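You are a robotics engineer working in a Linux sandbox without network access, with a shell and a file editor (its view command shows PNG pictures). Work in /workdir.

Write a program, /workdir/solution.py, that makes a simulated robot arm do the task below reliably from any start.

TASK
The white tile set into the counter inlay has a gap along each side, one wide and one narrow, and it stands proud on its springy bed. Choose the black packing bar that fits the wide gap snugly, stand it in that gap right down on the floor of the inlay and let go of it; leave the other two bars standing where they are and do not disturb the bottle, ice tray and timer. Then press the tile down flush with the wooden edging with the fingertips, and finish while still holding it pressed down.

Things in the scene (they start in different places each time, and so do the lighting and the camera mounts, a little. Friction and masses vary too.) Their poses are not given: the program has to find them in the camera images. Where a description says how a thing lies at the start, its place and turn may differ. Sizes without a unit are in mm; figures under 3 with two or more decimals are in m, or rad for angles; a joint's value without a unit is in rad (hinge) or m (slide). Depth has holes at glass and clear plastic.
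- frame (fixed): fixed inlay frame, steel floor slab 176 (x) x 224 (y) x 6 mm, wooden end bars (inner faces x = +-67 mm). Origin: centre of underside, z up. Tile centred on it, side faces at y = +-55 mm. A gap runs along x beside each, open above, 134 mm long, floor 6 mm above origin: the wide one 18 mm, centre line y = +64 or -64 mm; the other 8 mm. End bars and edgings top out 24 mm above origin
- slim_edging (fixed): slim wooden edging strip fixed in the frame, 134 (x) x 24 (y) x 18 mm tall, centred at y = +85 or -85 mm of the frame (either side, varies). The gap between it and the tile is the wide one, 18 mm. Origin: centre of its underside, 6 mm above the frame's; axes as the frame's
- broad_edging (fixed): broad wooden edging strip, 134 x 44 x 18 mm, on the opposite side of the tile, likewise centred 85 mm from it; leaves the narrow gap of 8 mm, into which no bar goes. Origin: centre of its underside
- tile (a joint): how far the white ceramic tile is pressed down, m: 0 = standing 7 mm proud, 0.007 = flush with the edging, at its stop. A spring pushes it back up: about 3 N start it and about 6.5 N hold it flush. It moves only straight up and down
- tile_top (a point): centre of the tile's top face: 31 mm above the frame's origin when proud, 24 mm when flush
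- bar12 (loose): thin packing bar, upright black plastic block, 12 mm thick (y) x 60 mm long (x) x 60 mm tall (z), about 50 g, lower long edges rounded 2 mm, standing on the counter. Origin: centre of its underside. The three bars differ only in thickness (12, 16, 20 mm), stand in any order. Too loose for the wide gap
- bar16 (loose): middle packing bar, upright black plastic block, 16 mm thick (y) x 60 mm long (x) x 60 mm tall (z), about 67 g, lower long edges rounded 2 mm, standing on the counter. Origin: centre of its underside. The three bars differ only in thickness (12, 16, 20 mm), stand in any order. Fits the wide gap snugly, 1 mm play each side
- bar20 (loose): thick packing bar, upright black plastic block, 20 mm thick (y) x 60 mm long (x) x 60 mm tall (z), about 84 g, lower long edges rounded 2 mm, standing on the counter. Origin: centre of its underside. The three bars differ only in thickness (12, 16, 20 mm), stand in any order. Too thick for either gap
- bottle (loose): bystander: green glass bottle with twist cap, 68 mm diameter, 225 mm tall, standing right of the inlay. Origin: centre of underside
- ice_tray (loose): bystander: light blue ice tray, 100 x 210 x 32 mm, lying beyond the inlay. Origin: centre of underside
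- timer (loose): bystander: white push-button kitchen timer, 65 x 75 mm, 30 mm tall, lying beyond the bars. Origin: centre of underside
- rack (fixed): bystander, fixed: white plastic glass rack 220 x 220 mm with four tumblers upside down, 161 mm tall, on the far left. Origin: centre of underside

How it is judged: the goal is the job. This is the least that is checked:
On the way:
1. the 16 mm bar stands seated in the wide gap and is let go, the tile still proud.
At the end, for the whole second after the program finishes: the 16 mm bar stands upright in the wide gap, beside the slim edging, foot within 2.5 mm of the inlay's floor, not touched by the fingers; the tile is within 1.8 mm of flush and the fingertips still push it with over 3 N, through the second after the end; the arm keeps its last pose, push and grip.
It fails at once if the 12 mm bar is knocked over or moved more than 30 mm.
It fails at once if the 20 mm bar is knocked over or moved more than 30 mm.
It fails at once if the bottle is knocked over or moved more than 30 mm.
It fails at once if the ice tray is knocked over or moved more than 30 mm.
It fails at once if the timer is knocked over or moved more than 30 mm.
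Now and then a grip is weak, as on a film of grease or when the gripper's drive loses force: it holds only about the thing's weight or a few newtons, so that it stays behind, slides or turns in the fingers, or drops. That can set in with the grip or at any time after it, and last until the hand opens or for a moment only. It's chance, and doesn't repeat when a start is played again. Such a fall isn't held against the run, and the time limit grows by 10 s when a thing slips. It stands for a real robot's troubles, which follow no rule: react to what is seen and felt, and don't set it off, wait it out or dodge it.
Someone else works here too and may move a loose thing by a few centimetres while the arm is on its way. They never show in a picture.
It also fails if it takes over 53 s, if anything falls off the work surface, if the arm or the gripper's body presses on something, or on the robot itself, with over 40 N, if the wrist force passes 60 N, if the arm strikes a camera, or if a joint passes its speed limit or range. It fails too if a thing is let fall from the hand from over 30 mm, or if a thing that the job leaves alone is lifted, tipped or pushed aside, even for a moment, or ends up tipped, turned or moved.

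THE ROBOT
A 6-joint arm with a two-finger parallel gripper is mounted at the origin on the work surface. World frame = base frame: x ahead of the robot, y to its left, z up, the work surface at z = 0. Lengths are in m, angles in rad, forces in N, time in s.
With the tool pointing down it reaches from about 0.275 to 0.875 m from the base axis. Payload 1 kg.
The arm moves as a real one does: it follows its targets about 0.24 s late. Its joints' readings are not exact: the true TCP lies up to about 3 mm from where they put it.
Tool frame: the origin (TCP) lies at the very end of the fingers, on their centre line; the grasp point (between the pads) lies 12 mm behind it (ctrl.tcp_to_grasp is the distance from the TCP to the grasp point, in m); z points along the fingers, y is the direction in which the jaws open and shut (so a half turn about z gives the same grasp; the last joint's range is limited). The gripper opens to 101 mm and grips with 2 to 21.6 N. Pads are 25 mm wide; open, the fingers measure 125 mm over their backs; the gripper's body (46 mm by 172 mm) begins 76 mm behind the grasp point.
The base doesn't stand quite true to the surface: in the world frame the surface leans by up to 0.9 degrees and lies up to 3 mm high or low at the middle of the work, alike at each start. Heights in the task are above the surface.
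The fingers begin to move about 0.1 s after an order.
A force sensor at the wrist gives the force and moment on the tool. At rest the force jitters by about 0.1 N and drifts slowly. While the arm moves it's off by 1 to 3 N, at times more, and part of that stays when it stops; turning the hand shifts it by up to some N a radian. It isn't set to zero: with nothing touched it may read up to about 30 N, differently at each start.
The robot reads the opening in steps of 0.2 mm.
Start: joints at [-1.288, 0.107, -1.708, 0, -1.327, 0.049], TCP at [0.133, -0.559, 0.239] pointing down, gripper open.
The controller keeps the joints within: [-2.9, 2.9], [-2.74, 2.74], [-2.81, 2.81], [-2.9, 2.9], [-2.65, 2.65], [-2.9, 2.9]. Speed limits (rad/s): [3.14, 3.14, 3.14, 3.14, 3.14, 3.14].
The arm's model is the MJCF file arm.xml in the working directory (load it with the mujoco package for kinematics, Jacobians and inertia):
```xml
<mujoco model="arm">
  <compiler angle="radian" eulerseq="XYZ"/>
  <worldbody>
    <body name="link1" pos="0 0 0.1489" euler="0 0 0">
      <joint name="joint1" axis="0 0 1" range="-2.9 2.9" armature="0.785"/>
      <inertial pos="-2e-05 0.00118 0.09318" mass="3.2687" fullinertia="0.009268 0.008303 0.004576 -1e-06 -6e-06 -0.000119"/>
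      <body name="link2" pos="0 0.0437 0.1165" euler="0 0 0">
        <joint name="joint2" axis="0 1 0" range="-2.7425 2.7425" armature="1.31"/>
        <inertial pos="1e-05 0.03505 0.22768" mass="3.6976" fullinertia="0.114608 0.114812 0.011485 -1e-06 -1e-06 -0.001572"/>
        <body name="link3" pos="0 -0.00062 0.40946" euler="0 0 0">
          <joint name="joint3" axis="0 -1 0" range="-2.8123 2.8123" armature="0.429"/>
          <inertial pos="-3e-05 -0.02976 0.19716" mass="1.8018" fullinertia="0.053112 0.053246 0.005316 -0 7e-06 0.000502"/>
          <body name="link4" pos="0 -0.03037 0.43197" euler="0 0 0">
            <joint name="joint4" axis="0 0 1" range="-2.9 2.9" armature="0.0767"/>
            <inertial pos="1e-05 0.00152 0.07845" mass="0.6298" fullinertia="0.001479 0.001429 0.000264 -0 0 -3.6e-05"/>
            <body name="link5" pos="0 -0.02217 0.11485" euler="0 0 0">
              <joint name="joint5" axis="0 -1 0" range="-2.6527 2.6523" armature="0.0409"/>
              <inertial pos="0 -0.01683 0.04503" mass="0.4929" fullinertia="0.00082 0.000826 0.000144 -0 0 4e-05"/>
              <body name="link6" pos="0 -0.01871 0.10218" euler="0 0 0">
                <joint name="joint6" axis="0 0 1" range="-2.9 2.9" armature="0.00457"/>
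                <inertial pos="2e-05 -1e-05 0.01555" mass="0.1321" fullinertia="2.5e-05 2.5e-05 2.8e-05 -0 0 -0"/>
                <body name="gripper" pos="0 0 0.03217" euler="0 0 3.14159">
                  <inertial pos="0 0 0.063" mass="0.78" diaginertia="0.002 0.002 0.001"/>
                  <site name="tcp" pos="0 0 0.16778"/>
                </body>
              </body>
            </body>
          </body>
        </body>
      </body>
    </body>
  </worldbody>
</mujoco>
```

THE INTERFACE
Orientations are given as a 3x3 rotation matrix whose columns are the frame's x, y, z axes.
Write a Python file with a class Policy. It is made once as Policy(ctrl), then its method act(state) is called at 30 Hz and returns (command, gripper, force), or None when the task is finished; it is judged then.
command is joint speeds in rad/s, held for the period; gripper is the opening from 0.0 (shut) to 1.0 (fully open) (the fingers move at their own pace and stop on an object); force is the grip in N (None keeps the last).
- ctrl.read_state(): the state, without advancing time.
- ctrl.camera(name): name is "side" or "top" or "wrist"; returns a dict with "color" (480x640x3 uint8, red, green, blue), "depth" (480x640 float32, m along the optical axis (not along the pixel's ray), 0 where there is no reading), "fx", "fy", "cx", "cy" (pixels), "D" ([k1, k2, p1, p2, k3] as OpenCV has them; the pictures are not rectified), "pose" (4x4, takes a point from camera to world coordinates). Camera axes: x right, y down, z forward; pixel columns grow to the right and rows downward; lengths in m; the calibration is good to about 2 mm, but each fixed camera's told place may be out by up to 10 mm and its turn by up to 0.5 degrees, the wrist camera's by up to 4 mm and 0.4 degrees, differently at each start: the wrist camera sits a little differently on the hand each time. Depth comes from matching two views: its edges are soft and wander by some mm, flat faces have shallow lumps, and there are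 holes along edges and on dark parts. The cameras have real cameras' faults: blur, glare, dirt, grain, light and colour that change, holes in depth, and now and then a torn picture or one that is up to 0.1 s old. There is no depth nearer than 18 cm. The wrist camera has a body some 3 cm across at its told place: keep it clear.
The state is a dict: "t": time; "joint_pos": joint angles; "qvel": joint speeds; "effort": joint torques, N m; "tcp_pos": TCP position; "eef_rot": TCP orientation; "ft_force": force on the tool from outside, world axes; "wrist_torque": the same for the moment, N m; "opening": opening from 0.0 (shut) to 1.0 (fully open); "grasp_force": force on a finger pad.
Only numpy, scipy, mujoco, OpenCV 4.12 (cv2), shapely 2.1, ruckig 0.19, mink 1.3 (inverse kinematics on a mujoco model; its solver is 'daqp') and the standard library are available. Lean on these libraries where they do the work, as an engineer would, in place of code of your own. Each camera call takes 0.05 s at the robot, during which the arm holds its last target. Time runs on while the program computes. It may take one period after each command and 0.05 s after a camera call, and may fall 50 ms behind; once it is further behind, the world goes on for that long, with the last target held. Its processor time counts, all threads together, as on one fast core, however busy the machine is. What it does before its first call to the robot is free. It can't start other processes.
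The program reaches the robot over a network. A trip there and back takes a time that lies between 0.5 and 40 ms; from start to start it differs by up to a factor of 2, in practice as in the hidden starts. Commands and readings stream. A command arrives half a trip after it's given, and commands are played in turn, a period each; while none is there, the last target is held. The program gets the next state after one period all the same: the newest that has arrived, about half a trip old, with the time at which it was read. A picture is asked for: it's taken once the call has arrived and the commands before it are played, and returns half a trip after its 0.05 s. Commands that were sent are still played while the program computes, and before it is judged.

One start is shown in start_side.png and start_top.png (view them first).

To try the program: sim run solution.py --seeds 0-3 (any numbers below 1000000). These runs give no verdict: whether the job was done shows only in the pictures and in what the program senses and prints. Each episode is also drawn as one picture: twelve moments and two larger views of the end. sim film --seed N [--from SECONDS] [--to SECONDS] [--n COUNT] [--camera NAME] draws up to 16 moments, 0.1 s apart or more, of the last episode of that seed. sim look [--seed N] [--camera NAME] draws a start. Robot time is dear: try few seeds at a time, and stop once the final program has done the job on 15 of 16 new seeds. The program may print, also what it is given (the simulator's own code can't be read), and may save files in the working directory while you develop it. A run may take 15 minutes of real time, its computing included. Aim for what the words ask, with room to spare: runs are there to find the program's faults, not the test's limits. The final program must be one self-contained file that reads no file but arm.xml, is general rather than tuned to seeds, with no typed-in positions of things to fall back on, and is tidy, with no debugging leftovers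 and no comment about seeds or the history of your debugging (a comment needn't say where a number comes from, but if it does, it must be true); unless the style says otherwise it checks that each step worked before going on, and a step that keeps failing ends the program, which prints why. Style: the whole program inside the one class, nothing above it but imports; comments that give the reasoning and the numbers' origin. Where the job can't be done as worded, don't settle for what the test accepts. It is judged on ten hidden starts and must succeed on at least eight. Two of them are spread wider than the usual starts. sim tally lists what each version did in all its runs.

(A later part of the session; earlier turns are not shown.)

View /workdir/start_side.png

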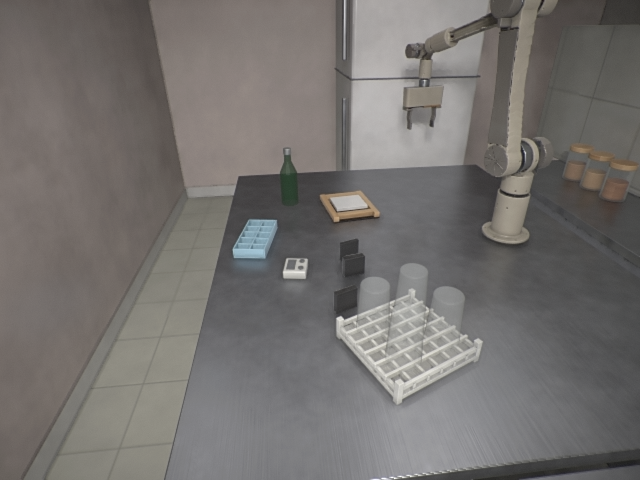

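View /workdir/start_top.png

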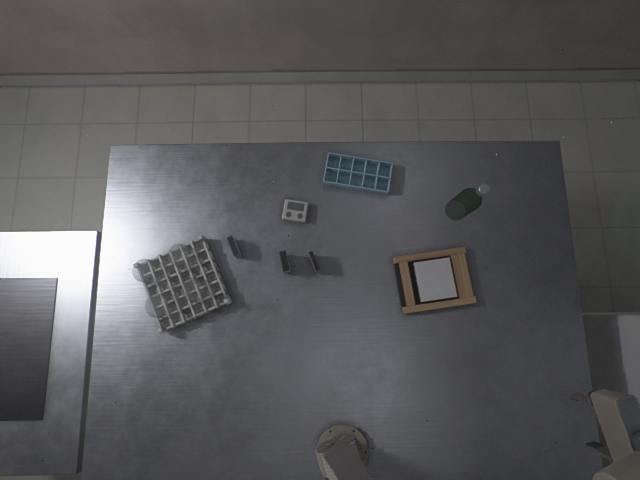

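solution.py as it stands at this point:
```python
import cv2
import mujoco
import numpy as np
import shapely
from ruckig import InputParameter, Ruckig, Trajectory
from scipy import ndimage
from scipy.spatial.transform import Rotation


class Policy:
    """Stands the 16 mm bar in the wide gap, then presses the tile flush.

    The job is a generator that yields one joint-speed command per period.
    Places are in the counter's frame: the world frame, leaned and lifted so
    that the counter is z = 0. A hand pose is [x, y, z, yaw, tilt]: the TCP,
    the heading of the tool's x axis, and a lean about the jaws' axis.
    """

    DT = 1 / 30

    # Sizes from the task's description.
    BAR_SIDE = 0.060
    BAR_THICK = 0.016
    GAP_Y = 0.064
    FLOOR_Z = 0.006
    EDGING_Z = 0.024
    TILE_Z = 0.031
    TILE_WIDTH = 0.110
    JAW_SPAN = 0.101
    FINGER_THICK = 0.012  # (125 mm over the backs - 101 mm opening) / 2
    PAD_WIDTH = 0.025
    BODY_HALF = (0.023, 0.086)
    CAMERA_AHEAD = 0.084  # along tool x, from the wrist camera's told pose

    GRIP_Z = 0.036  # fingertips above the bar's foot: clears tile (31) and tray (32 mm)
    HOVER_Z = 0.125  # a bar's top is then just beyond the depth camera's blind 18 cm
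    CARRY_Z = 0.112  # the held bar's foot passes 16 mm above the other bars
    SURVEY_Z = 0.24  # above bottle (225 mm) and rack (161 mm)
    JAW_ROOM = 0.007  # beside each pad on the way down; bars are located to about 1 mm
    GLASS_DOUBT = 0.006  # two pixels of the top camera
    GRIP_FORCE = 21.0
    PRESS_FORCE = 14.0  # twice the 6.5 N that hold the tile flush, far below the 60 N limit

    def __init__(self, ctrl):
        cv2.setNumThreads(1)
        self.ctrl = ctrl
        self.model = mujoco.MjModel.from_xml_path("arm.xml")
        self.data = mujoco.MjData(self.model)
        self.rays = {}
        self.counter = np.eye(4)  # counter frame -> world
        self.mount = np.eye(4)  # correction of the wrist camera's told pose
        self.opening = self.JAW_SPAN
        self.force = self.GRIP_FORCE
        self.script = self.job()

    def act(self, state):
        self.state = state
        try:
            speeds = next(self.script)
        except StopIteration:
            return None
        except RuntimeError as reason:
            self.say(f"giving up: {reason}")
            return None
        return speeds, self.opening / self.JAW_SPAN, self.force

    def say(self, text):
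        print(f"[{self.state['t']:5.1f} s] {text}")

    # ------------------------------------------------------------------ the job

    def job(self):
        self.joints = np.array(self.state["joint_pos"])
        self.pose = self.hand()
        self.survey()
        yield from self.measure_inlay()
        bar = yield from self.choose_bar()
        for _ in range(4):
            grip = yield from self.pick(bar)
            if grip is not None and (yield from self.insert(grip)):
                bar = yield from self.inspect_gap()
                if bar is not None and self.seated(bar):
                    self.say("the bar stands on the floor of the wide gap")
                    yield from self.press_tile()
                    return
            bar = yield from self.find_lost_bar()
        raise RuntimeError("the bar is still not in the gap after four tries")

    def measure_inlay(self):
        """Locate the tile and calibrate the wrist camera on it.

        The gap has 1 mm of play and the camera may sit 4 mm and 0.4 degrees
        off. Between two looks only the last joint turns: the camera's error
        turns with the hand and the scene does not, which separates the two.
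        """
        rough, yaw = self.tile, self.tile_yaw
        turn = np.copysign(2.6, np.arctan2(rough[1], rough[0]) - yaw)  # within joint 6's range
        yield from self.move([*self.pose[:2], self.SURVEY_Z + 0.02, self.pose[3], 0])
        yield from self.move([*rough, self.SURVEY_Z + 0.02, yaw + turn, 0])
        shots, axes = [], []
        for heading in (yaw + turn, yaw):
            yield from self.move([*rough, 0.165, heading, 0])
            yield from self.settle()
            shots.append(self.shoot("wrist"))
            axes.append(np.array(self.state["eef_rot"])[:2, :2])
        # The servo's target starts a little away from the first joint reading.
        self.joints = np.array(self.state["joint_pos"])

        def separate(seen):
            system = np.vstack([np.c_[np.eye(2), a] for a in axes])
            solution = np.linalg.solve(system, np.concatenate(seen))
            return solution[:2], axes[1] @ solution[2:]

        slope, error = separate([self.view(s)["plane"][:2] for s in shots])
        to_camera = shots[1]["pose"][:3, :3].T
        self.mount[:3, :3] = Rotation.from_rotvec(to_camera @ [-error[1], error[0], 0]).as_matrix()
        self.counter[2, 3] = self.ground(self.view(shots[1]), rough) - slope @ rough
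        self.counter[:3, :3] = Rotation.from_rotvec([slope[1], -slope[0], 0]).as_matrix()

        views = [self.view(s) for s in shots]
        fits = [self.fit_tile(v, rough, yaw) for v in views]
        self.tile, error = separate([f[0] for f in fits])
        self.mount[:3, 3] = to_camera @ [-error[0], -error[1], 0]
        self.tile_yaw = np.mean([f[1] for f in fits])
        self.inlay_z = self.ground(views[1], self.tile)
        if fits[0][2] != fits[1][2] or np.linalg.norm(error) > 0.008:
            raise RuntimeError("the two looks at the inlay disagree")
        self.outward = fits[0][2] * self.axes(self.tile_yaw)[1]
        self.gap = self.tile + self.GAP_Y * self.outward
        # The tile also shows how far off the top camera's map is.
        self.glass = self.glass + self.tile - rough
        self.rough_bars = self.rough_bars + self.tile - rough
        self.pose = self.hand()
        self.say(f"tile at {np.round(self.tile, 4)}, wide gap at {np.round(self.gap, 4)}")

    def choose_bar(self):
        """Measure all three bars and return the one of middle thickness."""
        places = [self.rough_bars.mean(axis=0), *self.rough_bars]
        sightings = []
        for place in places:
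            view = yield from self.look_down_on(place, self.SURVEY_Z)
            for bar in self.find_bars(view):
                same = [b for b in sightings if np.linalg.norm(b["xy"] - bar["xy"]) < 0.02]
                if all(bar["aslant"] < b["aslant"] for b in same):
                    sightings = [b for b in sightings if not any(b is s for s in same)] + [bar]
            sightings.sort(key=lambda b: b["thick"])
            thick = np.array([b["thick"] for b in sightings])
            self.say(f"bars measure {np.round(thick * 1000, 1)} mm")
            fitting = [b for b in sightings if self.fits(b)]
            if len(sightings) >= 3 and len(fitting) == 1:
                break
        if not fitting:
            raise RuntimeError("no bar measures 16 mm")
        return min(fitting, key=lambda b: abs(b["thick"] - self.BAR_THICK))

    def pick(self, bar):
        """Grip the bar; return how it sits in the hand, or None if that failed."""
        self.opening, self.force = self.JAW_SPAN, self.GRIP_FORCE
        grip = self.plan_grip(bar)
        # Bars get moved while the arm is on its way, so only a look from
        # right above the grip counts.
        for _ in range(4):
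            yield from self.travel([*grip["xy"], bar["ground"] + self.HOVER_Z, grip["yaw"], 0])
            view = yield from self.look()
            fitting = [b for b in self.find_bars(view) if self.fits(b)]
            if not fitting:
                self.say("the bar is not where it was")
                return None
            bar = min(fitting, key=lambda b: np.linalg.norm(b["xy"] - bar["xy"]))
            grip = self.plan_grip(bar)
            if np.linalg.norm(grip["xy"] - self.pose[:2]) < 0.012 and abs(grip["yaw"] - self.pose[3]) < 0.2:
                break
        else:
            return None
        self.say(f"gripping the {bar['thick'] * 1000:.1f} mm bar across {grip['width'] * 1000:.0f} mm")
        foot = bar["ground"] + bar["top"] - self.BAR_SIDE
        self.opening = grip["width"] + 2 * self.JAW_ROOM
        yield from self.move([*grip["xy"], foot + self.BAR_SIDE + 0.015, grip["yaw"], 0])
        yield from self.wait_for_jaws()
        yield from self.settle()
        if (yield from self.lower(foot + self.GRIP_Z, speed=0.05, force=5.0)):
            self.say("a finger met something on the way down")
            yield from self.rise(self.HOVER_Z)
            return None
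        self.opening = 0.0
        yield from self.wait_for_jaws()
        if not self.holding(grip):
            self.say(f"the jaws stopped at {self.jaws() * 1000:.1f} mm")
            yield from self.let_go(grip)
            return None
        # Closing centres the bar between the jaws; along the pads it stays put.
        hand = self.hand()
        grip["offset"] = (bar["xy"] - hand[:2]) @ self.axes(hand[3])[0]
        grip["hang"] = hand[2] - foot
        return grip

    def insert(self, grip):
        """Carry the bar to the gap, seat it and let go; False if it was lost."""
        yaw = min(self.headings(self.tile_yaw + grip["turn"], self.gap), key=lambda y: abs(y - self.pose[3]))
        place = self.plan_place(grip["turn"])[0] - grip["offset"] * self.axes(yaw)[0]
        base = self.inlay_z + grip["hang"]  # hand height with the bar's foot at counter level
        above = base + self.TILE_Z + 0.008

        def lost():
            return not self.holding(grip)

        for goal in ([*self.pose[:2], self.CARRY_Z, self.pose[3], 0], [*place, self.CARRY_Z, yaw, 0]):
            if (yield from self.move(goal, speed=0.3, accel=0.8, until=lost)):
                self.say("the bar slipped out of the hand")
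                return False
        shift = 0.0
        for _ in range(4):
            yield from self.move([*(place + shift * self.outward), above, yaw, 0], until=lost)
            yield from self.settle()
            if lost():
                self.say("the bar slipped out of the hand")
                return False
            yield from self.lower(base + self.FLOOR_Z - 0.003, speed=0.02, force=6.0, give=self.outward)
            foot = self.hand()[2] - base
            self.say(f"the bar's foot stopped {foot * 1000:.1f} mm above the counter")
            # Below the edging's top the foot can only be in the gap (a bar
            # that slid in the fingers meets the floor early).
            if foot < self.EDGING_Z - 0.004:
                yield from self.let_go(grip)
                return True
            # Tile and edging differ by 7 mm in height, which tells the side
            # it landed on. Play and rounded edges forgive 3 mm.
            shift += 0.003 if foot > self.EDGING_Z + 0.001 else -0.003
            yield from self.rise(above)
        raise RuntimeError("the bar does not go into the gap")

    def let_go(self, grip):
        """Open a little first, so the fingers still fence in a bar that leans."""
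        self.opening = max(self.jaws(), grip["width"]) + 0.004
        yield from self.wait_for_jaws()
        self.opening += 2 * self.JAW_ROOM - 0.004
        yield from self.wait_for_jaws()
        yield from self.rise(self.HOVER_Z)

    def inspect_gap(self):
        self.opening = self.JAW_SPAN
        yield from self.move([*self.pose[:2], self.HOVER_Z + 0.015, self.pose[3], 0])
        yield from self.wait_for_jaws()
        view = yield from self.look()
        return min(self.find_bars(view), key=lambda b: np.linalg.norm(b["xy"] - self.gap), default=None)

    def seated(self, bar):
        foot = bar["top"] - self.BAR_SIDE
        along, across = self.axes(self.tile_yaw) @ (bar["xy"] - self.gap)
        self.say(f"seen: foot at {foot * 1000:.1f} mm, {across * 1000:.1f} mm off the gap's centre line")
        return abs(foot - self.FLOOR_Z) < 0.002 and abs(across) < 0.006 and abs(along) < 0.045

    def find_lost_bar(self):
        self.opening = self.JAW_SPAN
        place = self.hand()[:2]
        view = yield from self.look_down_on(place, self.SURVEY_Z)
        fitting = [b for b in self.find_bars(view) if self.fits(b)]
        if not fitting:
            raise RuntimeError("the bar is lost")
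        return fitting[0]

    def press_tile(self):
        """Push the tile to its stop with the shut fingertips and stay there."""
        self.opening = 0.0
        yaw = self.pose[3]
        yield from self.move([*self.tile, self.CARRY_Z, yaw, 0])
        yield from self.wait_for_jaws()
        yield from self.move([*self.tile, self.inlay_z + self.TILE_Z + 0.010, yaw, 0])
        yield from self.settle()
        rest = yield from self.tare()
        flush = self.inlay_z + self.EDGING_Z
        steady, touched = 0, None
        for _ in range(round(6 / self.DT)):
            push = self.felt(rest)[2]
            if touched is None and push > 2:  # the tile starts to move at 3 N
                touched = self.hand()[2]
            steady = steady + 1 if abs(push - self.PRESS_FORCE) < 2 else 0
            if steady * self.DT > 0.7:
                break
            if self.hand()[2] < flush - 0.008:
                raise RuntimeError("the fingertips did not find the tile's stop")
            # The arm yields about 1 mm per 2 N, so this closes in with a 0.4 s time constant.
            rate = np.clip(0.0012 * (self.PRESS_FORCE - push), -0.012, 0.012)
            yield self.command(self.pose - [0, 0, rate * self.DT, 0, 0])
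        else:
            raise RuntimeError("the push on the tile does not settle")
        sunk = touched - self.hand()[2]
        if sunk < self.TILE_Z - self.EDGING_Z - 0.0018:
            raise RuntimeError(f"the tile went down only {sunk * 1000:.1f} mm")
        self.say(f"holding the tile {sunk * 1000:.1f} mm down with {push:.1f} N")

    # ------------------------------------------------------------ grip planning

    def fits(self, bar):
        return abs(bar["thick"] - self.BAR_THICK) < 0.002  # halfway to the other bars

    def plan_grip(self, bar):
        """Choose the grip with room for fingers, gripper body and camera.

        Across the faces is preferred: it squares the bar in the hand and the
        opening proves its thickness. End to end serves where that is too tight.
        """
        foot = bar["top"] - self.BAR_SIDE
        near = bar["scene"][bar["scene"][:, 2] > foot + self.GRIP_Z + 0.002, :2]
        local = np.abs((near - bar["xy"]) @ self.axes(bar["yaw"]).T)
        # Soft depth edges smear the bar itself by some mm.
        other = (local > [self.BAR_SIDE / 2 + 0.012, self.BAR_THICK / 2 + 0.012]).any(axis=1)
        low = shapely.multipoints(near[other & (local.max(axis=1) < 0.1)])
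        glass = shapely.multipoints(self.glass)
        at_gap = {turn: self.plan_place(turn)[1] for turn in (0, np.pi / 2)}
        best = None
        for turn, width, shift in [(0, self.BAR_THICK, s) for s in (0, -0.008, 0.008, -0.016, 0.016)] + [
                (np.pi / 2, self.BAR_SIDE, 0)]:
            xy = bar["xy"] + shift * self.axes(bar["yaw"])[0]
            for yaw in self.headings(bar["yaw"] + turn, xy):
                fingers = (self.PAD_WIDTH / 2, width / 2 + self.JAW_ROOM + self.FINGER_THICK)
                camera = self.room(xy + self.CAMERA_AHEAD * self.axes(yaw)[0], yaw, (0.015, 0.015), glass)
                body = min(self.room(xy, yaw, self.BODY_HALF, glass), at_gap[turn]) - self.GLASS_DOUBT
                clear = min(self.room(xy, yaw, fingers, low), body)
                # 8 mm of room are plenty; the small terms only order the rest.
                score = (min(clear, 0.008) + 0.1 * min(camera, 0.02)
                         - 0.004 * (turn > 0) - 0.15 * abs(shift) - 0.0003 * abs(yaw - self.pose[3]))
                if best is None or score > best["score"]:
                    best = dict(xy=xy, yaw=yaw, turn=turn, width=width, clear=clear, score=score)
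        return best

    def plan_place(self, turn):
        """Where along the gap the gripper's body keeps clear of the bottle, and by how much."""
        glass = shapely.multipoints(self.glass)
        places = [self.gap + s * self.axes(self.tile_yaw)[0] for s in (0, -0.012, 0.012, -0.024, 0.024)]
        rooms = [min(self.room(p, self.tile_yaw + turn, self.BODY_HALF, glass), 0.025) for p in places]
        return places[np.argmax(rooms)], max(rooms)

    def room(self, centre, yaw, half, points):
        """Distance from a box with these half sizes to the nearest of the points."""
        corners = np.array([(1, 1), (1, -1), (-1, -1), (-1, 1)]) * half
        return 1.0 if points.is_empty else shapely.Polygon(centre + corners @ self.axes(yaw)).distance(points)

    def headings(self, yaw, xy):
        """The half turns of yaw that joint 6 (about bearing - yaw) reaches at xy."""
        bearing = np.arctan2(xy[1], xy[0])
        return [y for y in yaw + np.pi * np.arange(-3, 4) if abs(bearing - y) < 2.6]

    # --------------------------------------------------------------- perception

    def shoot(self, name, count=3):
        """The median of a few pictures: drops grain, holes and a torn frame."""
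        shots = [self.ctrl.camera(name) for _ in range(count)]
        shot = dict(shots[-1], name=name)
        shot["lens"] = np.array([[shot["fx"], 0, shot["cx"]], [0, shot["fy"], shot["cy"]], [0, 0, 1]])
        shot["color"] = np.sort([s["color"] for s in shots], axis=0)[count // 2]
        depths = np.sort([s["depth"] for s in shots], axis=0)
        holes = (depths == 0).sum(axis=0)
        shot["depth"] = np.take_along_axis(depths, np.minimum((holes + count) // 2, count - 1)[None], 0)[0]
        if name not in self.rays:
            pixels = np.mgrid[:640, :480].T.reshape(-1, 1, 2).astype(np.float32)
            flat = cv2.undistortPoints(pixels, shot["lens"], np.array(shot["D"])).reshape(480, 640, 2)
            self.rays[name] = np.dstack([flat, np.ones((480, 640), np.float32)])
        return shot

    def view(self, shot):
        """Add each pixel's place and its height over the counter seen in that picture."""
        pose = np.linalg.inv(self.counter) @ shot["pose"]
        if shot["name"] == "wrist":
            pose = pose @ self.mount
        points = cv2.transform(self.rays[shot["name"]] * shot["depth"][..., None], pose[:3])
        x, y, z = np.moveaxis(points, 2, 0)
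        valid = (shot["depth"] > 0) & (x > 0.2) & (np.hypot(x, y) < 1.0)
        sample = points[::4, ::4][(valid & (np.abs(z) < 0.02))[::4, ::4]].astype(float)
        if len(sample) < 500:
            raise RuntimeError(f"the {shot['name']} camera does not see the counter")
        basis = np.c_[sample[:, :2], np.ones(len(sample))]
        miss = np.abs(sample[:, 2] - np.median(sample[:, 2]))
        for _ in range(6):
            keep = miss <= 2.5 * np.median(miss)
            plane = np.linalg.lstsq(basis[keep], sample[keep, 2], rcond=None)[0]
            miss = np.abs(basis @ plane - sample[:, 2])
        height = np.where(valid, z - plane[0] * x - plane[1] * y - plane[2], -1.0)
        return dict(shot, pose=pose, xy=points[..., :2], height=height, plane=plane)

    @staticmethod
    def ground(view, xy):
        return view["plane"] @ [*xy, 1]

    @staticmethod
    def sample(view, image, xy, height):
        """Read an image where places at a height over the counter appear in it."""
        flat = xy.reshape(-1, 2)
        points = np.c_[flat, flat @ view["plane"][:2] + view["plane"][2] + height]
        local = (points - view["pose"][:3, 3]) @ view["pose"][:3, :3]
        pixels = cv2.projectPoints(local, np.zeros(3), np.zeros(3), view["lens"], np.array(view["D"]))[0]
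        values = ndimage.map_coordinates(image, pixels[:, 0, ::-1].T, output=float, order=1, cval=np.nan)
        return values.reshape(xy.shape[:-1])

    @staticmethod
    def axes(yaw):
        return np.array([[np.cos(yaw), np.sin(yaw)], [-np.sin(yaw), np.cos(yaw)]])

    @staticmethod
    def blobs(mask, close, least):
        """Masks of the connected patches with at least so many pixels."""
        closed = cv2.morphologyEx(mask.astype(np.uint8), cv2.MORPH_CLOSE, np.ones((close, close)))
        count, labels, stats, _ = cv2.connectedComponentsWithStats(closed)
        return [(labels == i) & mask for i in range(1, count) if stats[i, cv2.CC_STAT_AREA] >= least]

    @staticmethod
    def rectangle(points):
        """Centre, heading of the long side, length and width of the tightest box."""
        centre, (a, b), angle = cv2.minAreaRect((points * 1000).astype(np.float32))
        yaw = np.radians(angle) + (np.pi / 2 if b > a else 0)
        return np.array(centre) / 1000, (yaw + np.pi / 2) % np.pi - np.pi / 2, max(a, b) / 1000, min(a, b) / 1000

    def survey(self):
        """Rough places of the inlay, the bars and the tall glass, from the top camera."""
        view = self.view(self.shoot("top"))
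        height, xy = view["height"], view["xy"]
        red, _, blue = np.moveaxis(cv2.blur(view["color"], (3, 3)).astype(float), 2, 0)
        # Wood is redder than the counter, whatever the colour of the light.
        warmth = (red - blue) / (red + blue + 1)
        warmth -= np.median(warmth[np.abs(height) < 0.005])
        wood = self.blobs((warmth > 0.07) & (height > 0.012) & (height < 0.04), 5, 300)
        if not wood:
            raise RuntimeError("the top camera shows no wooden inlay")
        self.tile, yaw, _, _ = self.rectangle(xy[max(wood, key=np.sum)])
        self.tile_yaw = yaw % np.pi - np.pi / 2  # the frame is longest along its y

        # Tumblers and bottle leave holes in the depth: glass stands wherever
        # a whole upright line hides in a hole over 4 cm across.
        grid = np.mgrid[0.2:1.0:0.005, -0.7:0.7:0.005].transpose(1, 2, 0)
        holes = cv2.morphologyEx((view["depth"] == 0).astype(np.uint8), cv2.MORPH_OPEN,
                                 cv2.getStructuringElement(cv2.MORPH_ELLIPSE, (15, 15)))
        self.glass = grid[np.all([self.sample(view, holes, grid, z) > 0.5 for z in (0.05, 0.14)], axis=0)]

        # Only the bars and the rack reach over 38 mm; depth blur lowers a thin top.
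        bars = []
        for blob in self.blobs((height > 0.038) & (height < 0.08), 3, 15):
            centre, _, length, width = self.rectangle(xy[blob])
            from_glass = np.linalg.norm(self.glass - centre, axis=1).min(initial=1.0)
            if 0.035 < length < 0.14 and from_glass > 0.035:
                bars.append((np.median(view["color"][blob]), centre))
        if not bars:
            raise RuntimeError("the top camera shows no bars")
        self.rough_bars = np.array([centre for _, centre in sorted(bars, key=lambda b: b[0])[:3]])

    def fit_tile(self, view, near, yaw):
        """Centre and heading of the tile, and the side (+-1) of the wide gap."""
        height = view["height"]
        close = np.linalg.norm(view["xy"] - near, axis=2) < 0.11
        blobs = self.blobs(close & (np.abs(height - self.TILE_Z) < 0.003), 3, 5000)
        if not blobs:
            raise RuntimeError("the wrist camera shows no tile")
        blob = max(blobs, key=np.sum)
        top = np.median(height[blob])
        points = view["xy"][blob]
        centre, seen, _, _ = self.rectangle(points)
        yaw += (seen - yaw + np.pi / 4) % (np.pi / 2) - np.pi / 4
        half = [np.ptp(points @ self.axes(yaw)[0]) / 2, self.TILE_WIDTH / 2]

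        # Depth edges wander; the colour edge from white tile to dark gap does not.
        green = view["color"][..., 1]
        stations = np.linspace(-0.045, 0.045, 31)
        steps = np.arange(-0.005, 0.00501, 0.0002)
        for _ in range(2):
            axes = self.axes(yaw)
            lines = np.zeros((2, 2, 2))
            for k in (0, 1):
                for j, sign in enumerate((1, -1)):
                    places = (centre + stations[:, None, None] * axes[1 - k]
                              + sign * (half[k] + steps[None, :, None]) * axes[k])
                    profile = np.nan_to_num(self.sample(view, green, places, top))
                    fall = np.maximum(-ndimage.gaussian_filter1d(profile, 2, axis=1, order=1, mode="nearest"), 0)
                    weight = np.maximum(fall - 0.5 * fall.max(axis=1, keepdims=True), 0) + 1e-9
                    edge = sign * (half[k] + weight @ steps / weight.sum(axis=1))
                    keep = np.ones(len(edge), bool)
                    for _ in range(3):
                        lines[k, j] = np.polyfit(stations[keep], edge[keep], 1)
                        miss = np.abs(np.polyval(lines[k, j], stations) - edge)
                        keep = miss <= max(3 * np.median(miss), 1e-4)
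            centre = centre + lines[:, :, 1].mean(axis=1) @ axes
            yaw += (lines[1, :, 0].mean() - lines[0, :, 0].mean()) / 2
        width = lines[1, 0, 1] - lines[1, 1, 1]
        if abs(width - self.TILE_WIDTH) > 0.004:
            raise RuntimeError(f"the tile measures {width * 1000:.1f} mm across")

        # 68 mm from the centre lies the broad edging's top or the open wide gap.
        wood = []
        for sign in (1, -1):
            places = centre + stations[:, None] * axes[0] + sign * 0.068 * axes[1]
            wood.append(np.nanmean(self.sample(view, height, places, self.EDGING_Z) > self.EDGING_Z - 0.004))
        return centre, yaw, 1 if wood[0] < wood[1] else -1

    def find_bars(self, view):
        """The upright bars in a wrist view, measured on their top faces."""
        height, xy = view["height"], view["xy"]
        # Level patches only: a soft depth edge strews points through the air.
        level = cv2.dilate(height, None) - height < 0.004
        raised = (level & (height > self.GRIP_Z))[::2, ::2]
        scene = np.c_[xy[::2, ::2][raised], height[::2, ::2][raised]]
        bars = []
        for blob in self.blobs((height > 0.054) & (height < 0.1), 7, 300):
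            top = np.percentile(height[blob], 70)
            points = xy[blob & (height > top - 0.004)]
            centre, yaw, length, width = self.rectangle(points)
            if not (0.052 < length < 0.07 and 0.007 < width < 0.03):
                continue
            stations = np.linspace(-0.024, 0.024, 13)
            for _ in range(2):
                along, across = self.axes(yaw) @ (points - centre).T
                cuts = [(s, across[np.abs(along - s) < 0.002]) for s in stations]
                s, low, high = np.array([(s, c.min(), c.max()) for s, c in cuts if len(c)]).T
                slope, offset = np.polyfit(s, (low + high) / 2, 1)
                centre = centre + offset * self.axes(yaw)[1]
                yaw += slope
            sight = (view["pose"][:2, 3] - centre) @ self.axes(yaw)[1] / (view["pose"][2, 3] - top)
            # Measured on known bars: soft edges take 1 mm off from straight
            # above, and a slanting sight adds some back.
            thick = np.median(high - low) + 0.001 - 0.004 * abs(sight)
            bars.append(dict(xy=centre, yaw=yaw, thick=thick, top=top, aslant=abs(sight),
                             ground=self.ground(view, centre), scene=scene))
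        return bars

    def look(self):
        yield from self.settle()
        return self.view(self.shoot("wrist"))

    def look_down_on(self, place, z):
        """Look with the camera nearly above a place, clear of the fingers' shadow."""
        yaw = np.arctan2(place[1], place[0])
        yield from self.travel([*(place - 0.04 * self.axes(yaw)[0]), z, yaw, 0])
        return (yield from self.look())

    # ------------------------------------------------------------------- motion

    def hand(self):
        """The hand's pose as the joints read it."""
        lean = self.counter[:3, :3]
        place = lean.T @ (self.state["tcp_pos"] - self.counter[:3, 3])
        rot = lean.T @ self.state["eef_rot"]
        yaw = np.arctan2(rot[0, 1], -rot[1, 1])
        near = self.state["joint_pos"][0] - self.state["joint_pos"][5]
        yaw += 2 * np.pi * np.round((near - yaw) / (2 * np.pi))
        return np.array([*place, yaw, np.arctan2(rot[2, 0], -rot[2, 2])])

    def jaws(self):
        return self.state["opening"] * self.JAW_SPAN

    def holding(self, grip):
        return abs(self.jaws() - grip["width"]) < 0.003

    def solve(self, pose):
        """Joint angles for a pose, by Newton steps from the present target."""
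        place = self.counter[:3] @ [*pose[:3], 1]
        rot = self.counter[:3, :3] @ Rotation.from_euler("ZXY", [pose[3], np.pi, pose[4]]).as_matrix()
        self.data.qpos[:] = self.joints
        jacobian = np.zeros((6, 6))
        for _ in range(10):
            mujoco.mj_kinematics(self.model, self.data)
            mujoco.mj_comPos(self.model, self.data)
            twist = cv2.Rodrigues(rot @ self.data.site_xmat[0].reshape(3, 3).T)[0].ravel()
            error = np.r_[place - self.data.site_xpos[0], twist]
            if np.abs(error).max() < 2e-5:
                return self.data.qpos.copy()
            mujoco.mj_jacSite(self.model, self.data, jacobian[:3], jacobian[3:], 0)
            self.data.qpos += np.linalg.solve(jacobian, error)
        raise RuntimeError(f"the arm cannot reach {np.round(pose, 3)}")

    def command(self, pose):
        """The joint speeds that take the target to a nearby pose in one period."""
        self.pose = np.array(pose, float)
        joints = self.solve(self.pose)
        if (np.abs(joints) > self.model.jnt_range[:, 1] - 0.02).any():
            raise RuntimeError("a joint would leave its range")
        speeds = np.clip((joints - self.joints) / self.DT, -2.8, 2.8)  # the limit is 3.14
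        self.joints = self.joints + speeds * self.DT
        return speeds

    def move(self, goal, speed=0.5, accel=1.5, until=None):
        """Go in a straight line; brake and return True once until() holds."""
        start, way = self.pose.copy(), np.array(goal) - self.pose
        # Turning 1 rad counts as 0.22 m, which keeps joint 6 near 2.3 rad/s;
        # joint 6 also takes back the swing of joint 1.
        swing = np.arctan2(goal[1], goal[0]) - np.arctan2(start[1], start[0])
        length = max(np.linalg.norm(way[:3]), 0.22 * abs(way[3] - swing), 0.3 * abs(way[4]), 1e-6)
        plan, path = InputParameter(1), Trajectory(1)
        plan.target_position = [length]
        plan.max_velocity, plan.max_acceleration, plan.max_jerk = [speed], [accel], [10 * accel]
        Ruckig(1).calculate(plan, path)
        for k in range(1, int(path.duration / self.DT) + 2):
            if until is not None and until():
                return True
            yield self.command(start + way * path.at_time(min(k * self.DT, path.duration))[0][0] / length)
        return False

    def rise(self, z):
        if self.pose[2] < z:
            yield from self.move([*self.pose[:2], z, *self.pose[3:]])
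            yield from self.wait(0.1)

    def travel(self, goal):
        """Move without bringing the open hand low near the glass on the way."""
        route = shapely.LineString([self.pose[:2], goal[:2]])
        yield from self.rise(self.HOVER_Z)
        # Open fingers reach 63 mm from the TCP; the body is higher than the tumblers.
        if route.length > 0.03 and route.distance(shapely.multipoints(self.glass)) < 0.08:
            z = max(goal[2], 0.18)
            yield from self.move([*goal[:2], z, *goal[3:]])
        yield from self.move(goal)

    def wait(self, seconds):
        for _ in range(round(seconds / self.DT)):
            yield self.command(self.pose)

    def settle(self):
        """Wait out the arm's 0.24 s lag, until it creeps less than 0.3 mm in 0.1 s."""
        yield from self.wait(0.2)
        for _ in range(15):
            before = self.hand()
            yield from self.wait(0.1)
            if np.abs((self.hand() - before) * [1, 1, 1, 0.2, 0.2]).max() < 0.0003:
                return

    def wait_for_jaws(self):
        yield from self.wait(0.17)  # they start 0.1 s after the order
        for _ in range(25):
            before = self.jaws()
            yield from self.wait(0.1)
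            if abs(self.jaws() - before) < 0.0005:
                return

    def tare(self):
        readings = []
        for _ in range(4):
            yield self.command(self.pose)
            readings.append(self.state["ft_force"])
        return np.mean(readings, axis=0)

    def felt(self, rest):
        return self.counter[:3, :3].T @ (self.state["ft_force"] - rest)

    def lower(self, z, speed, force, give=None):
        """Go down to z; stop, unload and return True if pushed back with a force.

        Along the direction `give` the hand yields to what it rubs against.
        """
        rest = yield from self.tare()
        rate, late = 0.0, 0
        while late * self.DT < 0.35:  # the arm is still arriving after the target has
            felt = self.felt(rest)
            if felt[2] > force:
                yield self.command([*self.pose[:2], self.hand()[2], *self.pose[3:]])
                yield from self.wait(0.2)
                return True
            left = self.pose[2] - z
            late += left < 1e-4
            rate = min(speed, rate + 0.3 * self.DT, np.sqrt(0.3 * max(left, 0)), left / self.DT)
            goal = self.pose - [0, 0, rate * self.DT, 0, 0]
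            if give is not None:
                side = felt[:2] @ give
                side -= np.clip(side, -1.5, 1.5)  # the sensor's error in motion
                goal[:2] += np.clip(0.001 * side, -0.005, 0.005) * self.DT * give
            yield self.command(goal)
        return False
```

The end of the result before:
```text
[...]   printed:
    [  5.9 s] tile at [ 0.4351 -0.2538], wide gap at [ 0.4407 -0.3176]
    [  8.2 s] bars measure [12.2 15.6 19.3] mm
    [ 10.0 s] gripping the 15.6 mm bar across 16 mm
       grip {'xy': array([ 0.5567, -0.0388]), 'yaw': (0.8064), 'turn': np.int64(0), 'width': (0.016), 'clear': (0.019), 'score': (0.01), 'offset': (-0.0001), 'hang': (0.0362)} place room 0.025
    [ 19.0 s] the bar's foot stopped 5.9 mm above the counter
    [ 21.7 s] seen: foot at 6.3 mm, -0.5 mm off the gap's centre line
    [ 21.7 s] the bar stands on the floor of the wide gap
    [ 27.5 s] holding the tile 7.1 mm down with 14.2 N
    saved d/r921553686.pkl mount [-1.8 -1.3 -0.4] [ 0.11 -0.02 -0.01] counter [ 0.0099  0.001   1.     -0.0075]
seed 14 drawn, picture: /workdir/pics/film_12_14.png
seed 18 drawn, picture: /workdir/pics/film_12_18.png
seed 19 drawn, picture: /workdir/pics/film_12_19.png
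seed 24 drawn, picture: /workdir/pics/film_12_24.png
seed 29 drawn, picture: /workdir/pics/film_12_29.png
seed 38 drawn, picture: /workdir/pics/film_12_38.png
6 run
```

```bash
cd /workdir; python - <<'E'
s=open('solution.py').read()
def rep(a,b):
    global s
    assert s.count(a)==1,a
    s=s.replace(a,b)
def between(a,b,new):
    global s
    i=s.index(a);j=s.index(b,i);s=s[:i]+new+s[j:]
rep('''    CARRY_Z = 0.112  # the held bar's foot passes 16 mm above the other bars
''','''    CARRY_Z = 0.125  # a bar that slid to the very fingertips still clears the other bars
''')
rep("JAW_ROOM = 0.007","JAW_ROOM = 0.006")
between("        for _ in range(4):\n            grip = yield from self.pick","    def measure_inlay",'''        for _ in range(4):
            grip = yield from self.pick(bar)
            placed = grip is not None and (yield from self.insert(grip))
            bar = yield from self.find_again(placed)
            if self.seated(bar):
                yield from self.press_tile()
                return
        raise RuntimeError("the bar is still not in the gap after four tries")

''')
rep('''        self.glass = self.glass + self.tile - rough
        self.rough_bars = self.rough_bars + self.tile - rough
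''','''        if np.linalg.norm(self.tile - rough) < 0.025:  # 10 mm, and 0.5 degrees at 1.2 m
            for points in (self.glass, self.clutter, self.rough_bars):
                points += self.tile - rough
''')
rep('''            bar = min(fitting, key=lambda b: np.linalg.norm(b["xy"] - bar["xy"]))
''','''            bar = min(fitting, key=lambda b: abs(b["thick"] - self.BAR_THICK))
''')
rep('''        self.say(f"gripping the''','''        if grip["finger_room"] == 0:
            raise RuntimeError("there is no room for the fingers beside the bar")
        self.say(f"gripping the''')
between('''        self.opening = 0.0
        yield from self.wait_for_jaws()
        if not self.holding''','''        # Closing centres''','''        if not (yield from self.close_on(grip)):
            return None
''')
between("    def insert(","    def press_tile",'''    def close_on(self, grip):
        """Shut the jaws; let go again unless they hold the expected width, and firmly."""
        self.opening = 0.0
        yield from self.wait_for_jaws()
        if self.holding(grip) and self.state["grasp_force"] > self.GRIP_FORCE / 2:
            return True
        self.say(f"bad grip: {self.jaws() * 1000:.1f} mm at {self.state['grasp_force']:.1f} N")
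        yield from self.let_go(grip)
        return False

    def carry(self, grip, *goals):
        """Move the held bar gently through some poses; False if it is lost on the way."""
        for goal in goals:
            yield from self.move(goal, speed=0.3, accel=0.8, until=lambda: not self.holding(grip))
        yield from self.settle(until=lambda: not self.holding(grip))
        if not self.holding(grip):
            self.say("the bar slipped out of the hand")
        return self.holding(grip)

    def insert(self, grip):
        """Carry the bar to the gap, seat it and let go; False if it was lost."""
        yaw = min(self.headings(self.tile_yaw + grip["turn"], self.gap), key=lambda y: abs(y - self.pose[3]))
        place = self.plan_place(grip["turn"])[0] - grip["offset"] * self.axes(yaw)[0]
        base = self.inlay_z + grip["hang"]  # hand height with the bar's foot at counter level
        above = base + self.TILE_Z + 0.025  # the bar can slide 24 mm before it drops
        high = max(self.CARRY_Z, self.pose[2] + 0.03)
        if not (yield from self.carry(grip, [*self.pose[:2], high, self.pose[3], 0],
                                      [*place, high, yaw, 0], [*place, above, yaw, 0])):
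            return False
        # Play and rounded edges forgive 3 mm, so a miss is retried 3.5 mm to either side.
        for shift in (0.0035, -0.0035, None):
            yield from self.lower(base + self.FLOOR_Z - 0.003, speed=0.025, force=6.0, give=self.outward)
            foot = self.hand()[2] - base
            self.say(f"the bar's foot stopped {foot * 1000:.1f} mm above the counter")
            if foot < self.EDGING_Z - 0.004:
                break
            if shift is None:
                raise RuntimeError("the bar does not go into the gap")
            # It either stands on the rim, or it slid down in the fingers and
            # has met the floor early. Only then does a side step meet a wall.
            stop = self.pose.copy()
            yield from self.move(stop + [0, 0, 0.009, 0, 0])
            yield from self.settle()
            rest = yield from self.tare()
            yield from self.move([*(place + shift * self.outward), *self.pose[2:]], speed=0.015)
            yield from self.settle()
            if abs(self.felt(rest)[:2] @ self.outward) > 1.5:
                self.say("the bar is between the gap's walls")
                yield from self.move([*stop[:2], *self.pose[2:]])
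                yield from self.settle()
                yield from self.lower(stop[2] - 0.002, speed=0.025, force=6.0)
                break
        held = self.holding(grip)
        yield from self.let_go(grip)
        return held

    def let_go(self, grip):
        """Open a little first, so the fingers still fence in a bar that leans."""
        self.opening = max(self.jaws(), grip["width"]) + 0.004
        yield from self.wait_for_jaws()
        self.opening += 2 * self.JAW_ROOM - 0.004
        yield from self.wait_for_jaws()
        yield from self.rise(self.HOVER_Z + 0.015)

    def find_again(self, below_hand):
        """Find the bar after the hand has parted with it, standing it up if it fell."""
        for _ in range(3):
            place, self.opening = self.hand()[:2], self.JAW_SPAN
            if below_hand:
                yield from self.wait_for_jaws()
            # It seldom skids far: one picture from survey height covers +-0.2 m.
            for spot in [None] * below_hand + [place, self.last_held[:2], self.rough_bars.mean(axis=0)]:
                view = yield from (self.look() if spot is None else self.look_down_on(spot, self.SURVEY_Z))
                standing = [b for b in self.find_bars(view) if self.fits(b)]
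                if standing:
                    return min(standing, key=lambda b: np.linalg.norm(b["xy"] - self.last_held[:2]))
                lying = self.find_lying_bar(view)
                if lying is not None:
                    break
            else:
                raise RuntimeError("the bar is nowhere to be seen, standing or lying flat")
            self.say("the bar has fallen over")
            yield from self.stand_up(lying)
            below_hand = False
        raise RuntimeError("the bar cannot be stood up")

    def stand_up(self, bar):
        """Grip a lying bar by its ends and turn it upright on a free patch of counter.

        The quarter turn is split into 35 degrees of lean at the grip, where
        the gripper's body must clear other bars, and 55 the other way after.
        """
        lean = np.radians(35)
        grip = dict(width=self.BAR_SIDE)
        along = 0.008  # gripped past the middle, so the pads stay off the counter once it stands
        xy = bar["xy"] + along * bar["up"]
        yaw = np.arctan2(-bar["up"][1], -bar["up"][0])
        tilt = lean - bar["pitch"]
        # The pads' lower corners end 2 mm above whatever the bar lies on.
        z = bar["ground"] + bar["top"] - self.BAR_THICK + 0.002 + self.PAD_WIDTH / 2 * np.sin(tilt)
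        fingers = (0.02, self.BAR_SIDE / 2 + self.JAW_ROOM + self.FINGER_THICK)
        tall = shapely.multipoints(bar["scene"][bar["scene"][:, 2] > bar["top"] + 0.012, :2])
        if (self.room(xy + 0.01 * bar["up"], yaw, fingers, tall) == 0
                or self.room(xy + 0.08 * bar["up"], yaw, (0.06, 0.09), shapely.multipoints(self.glass)) == 0):
            raise RuntimeError("the fallen bar lies too close to other things")
        spot, heading = self.plan_stand(xy, yaw)

        self.opening = self.BAR_SIDE + 2 * self.JAW_ROOM
        yield from self.move([*xy, self.HOVER_Z, yaw, tilt])
        yield from self.move([*xy, z + 0.022, yaw, tilt])
        yield from self.settle()
        if (yield from self.lower(z, speed=0.04, force=5.0)):
            yield from self.move(self.pose + [0, 0, 0.002, 0, 0])
        if (yield from self.close_on(grip)):
            upright = lean - np.pi / 2
            hang = self.BAR_SIDE / 2 + along
            if (yield from self.carry(grip, [*xy, self.CARRY_Z, yaw, tilt], [*spot, self.CARRY_Z, heading, 0],
                                      [*spot, hang + 0.02, heading, upright])):
                yield from self.lower(hang - 0.012, speed=0.03, force=4.0)
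                yield from self.let_go(grip)

    def seated(self, bar):
        foot = bar["top"] - self.BAR_SIDE
        along, across = self.axes(self.tile_yaw) @ (bar["xy"] - self.gap)
        if abs(along) < 0.045 and abs(across) < 0.006 and abs(foot - self.FLOOR_Z) < 0.002:
            self.say(f"the bar stands in the wide gap, foot {(foot - self.FLOOR_Z) * 1000:+.1f} mm off the floor")
            return True
        return False

''')
rep('''        yaw = self.pose[3]
        yield from self.move([*self.tile, self.CARRY_Z, yaw, 0])
''','''        # Square to the inlay, the shut fingers and the camera pass well clear of the bar.
        yaw = self.tile_yaw + np.round((self.pose[3] - self.tile_yaw) / (np.pi / 2)) * np.pi / 2
        yield from self.move([*self.tile, self.HOVER_Z, yaw, 0])
''')
rep('''                clear = min(self.room(xy, yaw, fingers, low), body)
''','''                finger_room = self.room(xy, yaw, fingers, low)
''')
rep("score = (min(clear, 0.008)","score = (min(finger_room, body, 0.008)")
rep("clear=clear","finger_room=finger_room")
rep('''    def room(self''','''    def plan_stand(self, xy, yaw):
        """The nearest free patch for the leaning hand, and its heading there."""
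        clutter = shapely.multipoints(self.clutter)
        options = []
        for radius in (0.34, 0.38, 0.42):  # the near part of the reach, which starts at 0.275
            for bearing in np.arange(-0.8, 0.9, 0.2):
                spot = radius * self.axes(bearing)[0]
                for heading in (bearing - np.pi / 2, bearing + np.pi / 2):
                    # Leaning, the hand reaches 0.19 m ahead; the camera is its only low part there.
                    ahead = spot + 0.085 * self.axes(heading)[0]
                    room = min(self.room(ahead, heading, (0.11, 0.02), clutter),
                               self.room(spot, heading, (0.03, 0.05), clutter))
                    if room > 0.025:
                        options.append((np.linalg.norm(spot - xy) + 0.1 * abs(heading - yaw), spot, heading))
        if not options:
            raise RuntimeError("there is no free patch to stand the bar on")
        return min(options, key=lambda option: option[0])[1:]

    def room(self''')
rep('''        # Only the bars and the rack reach''','''        things = cv2.morphologyEx((height > 0.015).astype(np.uint8), cv2.MORPH_OPEN, np.ones((3, 3)))
        self.clutter = np.vstack([xy[things > 0], self.glass])

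        # Only the bars and the rack reach''')
rep('''        centre, seen, _, _ = self.rectangle(points)
        yaw += (seen - yaw + np.pi / 4) % (np.pi / 2) - np.pi / 4
''','''        centre, seen, _, _ = self.rectangle(points)
        yaw += (seen - yaw + np.pi / 4) % (np.pi / 2) - np.pi / 4
''')
between('''        # Level patches only''','''        bars = []
        for blob in self.blobs((height > 0.054)''','''        scene = self.raised(view)
''')
rep('''    def look(self):''','''    def find_lying_bar(self, view):
        """The bar lying on a broad face, on the counter or on the inlay, or None."""
        height, xy = view["height"], view["xy"]
        x, y = np.moveaxis(np.abs((xy - self.tile) @ self.axes(self.tile_yaw).T), 2, 0)
        below = np.where((x < 0.092) & (y < 0.116), self.EDGING_Z, 0.006)  # the inlay, and 4 mm around
        below[(x < 0.067) & (y < 0.059)] = self.TILE_Z
        grey = view["color"].mean(axis=2)
        smooth = cv2.dilate(height, None) - height < 0.002
        for blob in self.blobs(smooth & (height > below + 0.004) & (height < 0.07), 5, 1500):
            points, heights = xy[blob], height[blob]
            basis = np.c_[points - points.mean(axis=0), np.ones(len(points))]
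            face = np.ones(len(points), bool)
            for limit in (0.006, 0.003, 0.0015):
                plane = np.linalg.lstsq(basis[face], heights[face], rcond=None)[0]
                face = np.abs(basis @ plane - heights) < limit
            # The timer is as big, but far brighter than the counter.
            if face.mean() < 0.7 or np.median(grey[blob]) > 1.2 * np.median(grey[np.abs(height) < 0.003]):
                continue
            centre, yaw, length, width = self.rectangle(points[face])
            if not (0.048 < width and length < 0.066):
                continue
            # It topples about its long edge, head first away from where it was dropped.
            sides = np.vstack([self.axes(yaw), -self.axes(yaw)])
            normal = self.axes(self.last_held[2])[1]
            sides = sides[np.argsort(np.abs(sides @ normal))[2:]]
            up = sides[np.argmax(sides @ (centre - self.last_held[:2]))]
            return dict(xy=centre, up=up, pitch=np.arctan(plane[:2] @ up), top=plane[2],
                        ground=self.ground(view, centre), scene=self.raised(view))
        return None

    def raised(self, view):
        """Points (x, y, height) of what reaches up to the fingertips at a grip."""
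        height = view["height"]
        # Level patches only: a soft depth edge strews points through the air.
        level = cv2.dilate(height, None) - height < 0.004
        keep = (level & (height > self.GRIP_Z))[::2, ::2]
        return np.c_[view["xy"][::2, ::2][keep], height[::2, ::2][keep]]

    def look(self):''')
rep('''    def holding(self, grip):
        return abs(self.jaws() - grip["width"]) < 0.003
''','''    def holding(self, grip):
        """Whether the jaws still span the bar; notes its place and heading while they do."""
        held = abs(self.jaws() - grip["width"]) < 0.003
        if held:
            x, y, _, yaw, _ = self.hand()
            self.last_held = np.array([x, y, yaw - grip["turn"]])
        return held
''')
rep("grip = dict(width=self.BAR_SIDE)","grip = dict(width=self.BAR_SIDE, turn=np.pi / 2)")
rep('''        grip = self.plan_grip(bar)
        # Bars get''','''        self.last_held = np.array([*bar["xy"], bar["yaw"]])
        grip = self.plan_grip(bar)
        # Bars get''')
rep('''        self.opening, self.force = self.JAW_SPAN, self.GRIP_FORCE
''','''        self.opening = self.JAW_SPAN
''')
rep("        self.force = self.GRIP_FORCE\n","")
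rep("self.JAW_SPAN, self.force","self.JAW_SPAN, self.GRIP_FORCE")
rep('''brake and return True once until() holds''','''stop short once until() holds''')
rep('''                return True
            yield self.command(start + way * path.at_time(min(k * self.DT, path.duration))[0][0] / length)
        return False
''','''                return
            yield self.command(start + way * path.at_time(min(k * self.DT, path.duration))[0][0] / length)
''')
rep('''            yield from self.move([*self.pose[:2], z, *self.pose[3:]])
''','''            # Gently: a brisk start bends the path by some mm.
            yield from self.move([*self.pose[:2], z, *self.pose[3:]], accel=0.8)
''')
rep('''    def settle(self):''','''    def settle(self, until=lambda: False):''')
rep('''            if np.abs((self.hand() - before)''','''            if until() or np.abs((self.hand() - before)''')
rep('''goal, speed=0.5, accel=1.5, until=None)''','''goal, speed=0.5, accel=1.5, until=lambda: False)''')
rep('''if until is not None and until():''','''if until():''')
rep('''            turn = np.copysign''','''            turn = np.copysign''') if 0 else None
open('solution.py','w').write(s)
E
cat > inj_knock.py <<'E'

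class Policy(Policy):
    done=False
    def insert(s,g):
        if s.done: return (yield from super().insert(g))
        s.done=True
        # test only: set the bar down between bars and inlay, push it over, then report it lost
        spot=np.array([.42,.02]); yaw=s.pose[3]*0+0.3; z=s.pose[2]
        yield from s.carry(g,[*s.pose[:2],.125,s.pose[3],0],[*spot,.125,yaw,0],[*spot,z+.01,yaw,0])
        yield from s.lower(z-.004,.03,4); s.holding(g); yield from s.let_go(g)
        n=s.axes(yaw-g['turn'])[1]*DIR; s.opening=0
        yield from s.move([*(spot-.03*n),.1,yaw,0]); yield from s.move([*(spot-.03*n),.05,yaw,0]); yield from s.wait(.3)
        yield from s.move([*(spot+.012*n),.05,yaw,0],speed=.1); yield from s.wait(.2); yield from s.rise(.125)
        return False
E
cat solution.py dev_tail.py inj_knock.py > dev.py; echo "DIR=1" >> dev.py; sim run dev.py --seeds 3| sed 's/np.float64//g'
```

```text
seed 3: stopped at 53.00 s: out of time (53.0 s, 0.17 s of it while the program computed)
  peaks (forces smoothed over 0.04 s; joint_speed as a share of its limit): {'wrist_N': 7.61, 'joint_speed': 0.88}; upsets: ['bar16 was moved 25 mm at 7.1 s']
  printed:
    [  5.9 s] tile at [ 0.5012 -0.2753], wide gap at [ 0.4974 -0.2115]
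    [  8.4 s] bars measure [10.8 14.5 20.1] mm
    [ 10.1 s] gripping the 15.8 mm bar across 16 mm
    [ 23.9 s] the bar has fallen over
    [ 38.8 s] gripping the 16.1 mm bar across 16 mm
       grip {'xy': array([0.4118, 0.0873]), 'yaw': (0.2055), 'turn': np.int64(0), 'width': (0.016), 'finger_room': (1.0), 'score': (0.01), 'offset': (-0.0001), 'hang': (0.0362)} place room 0.025
    [ 48.1 s] the bar's foot stopped 5.9 mm above the counter
    [ 50.9 s] the bar stands in the wide gap, foot -0.2 mm off the floor
seed 3 drawn, picture: /workdir/pics/film_13_3.png
1 run
```

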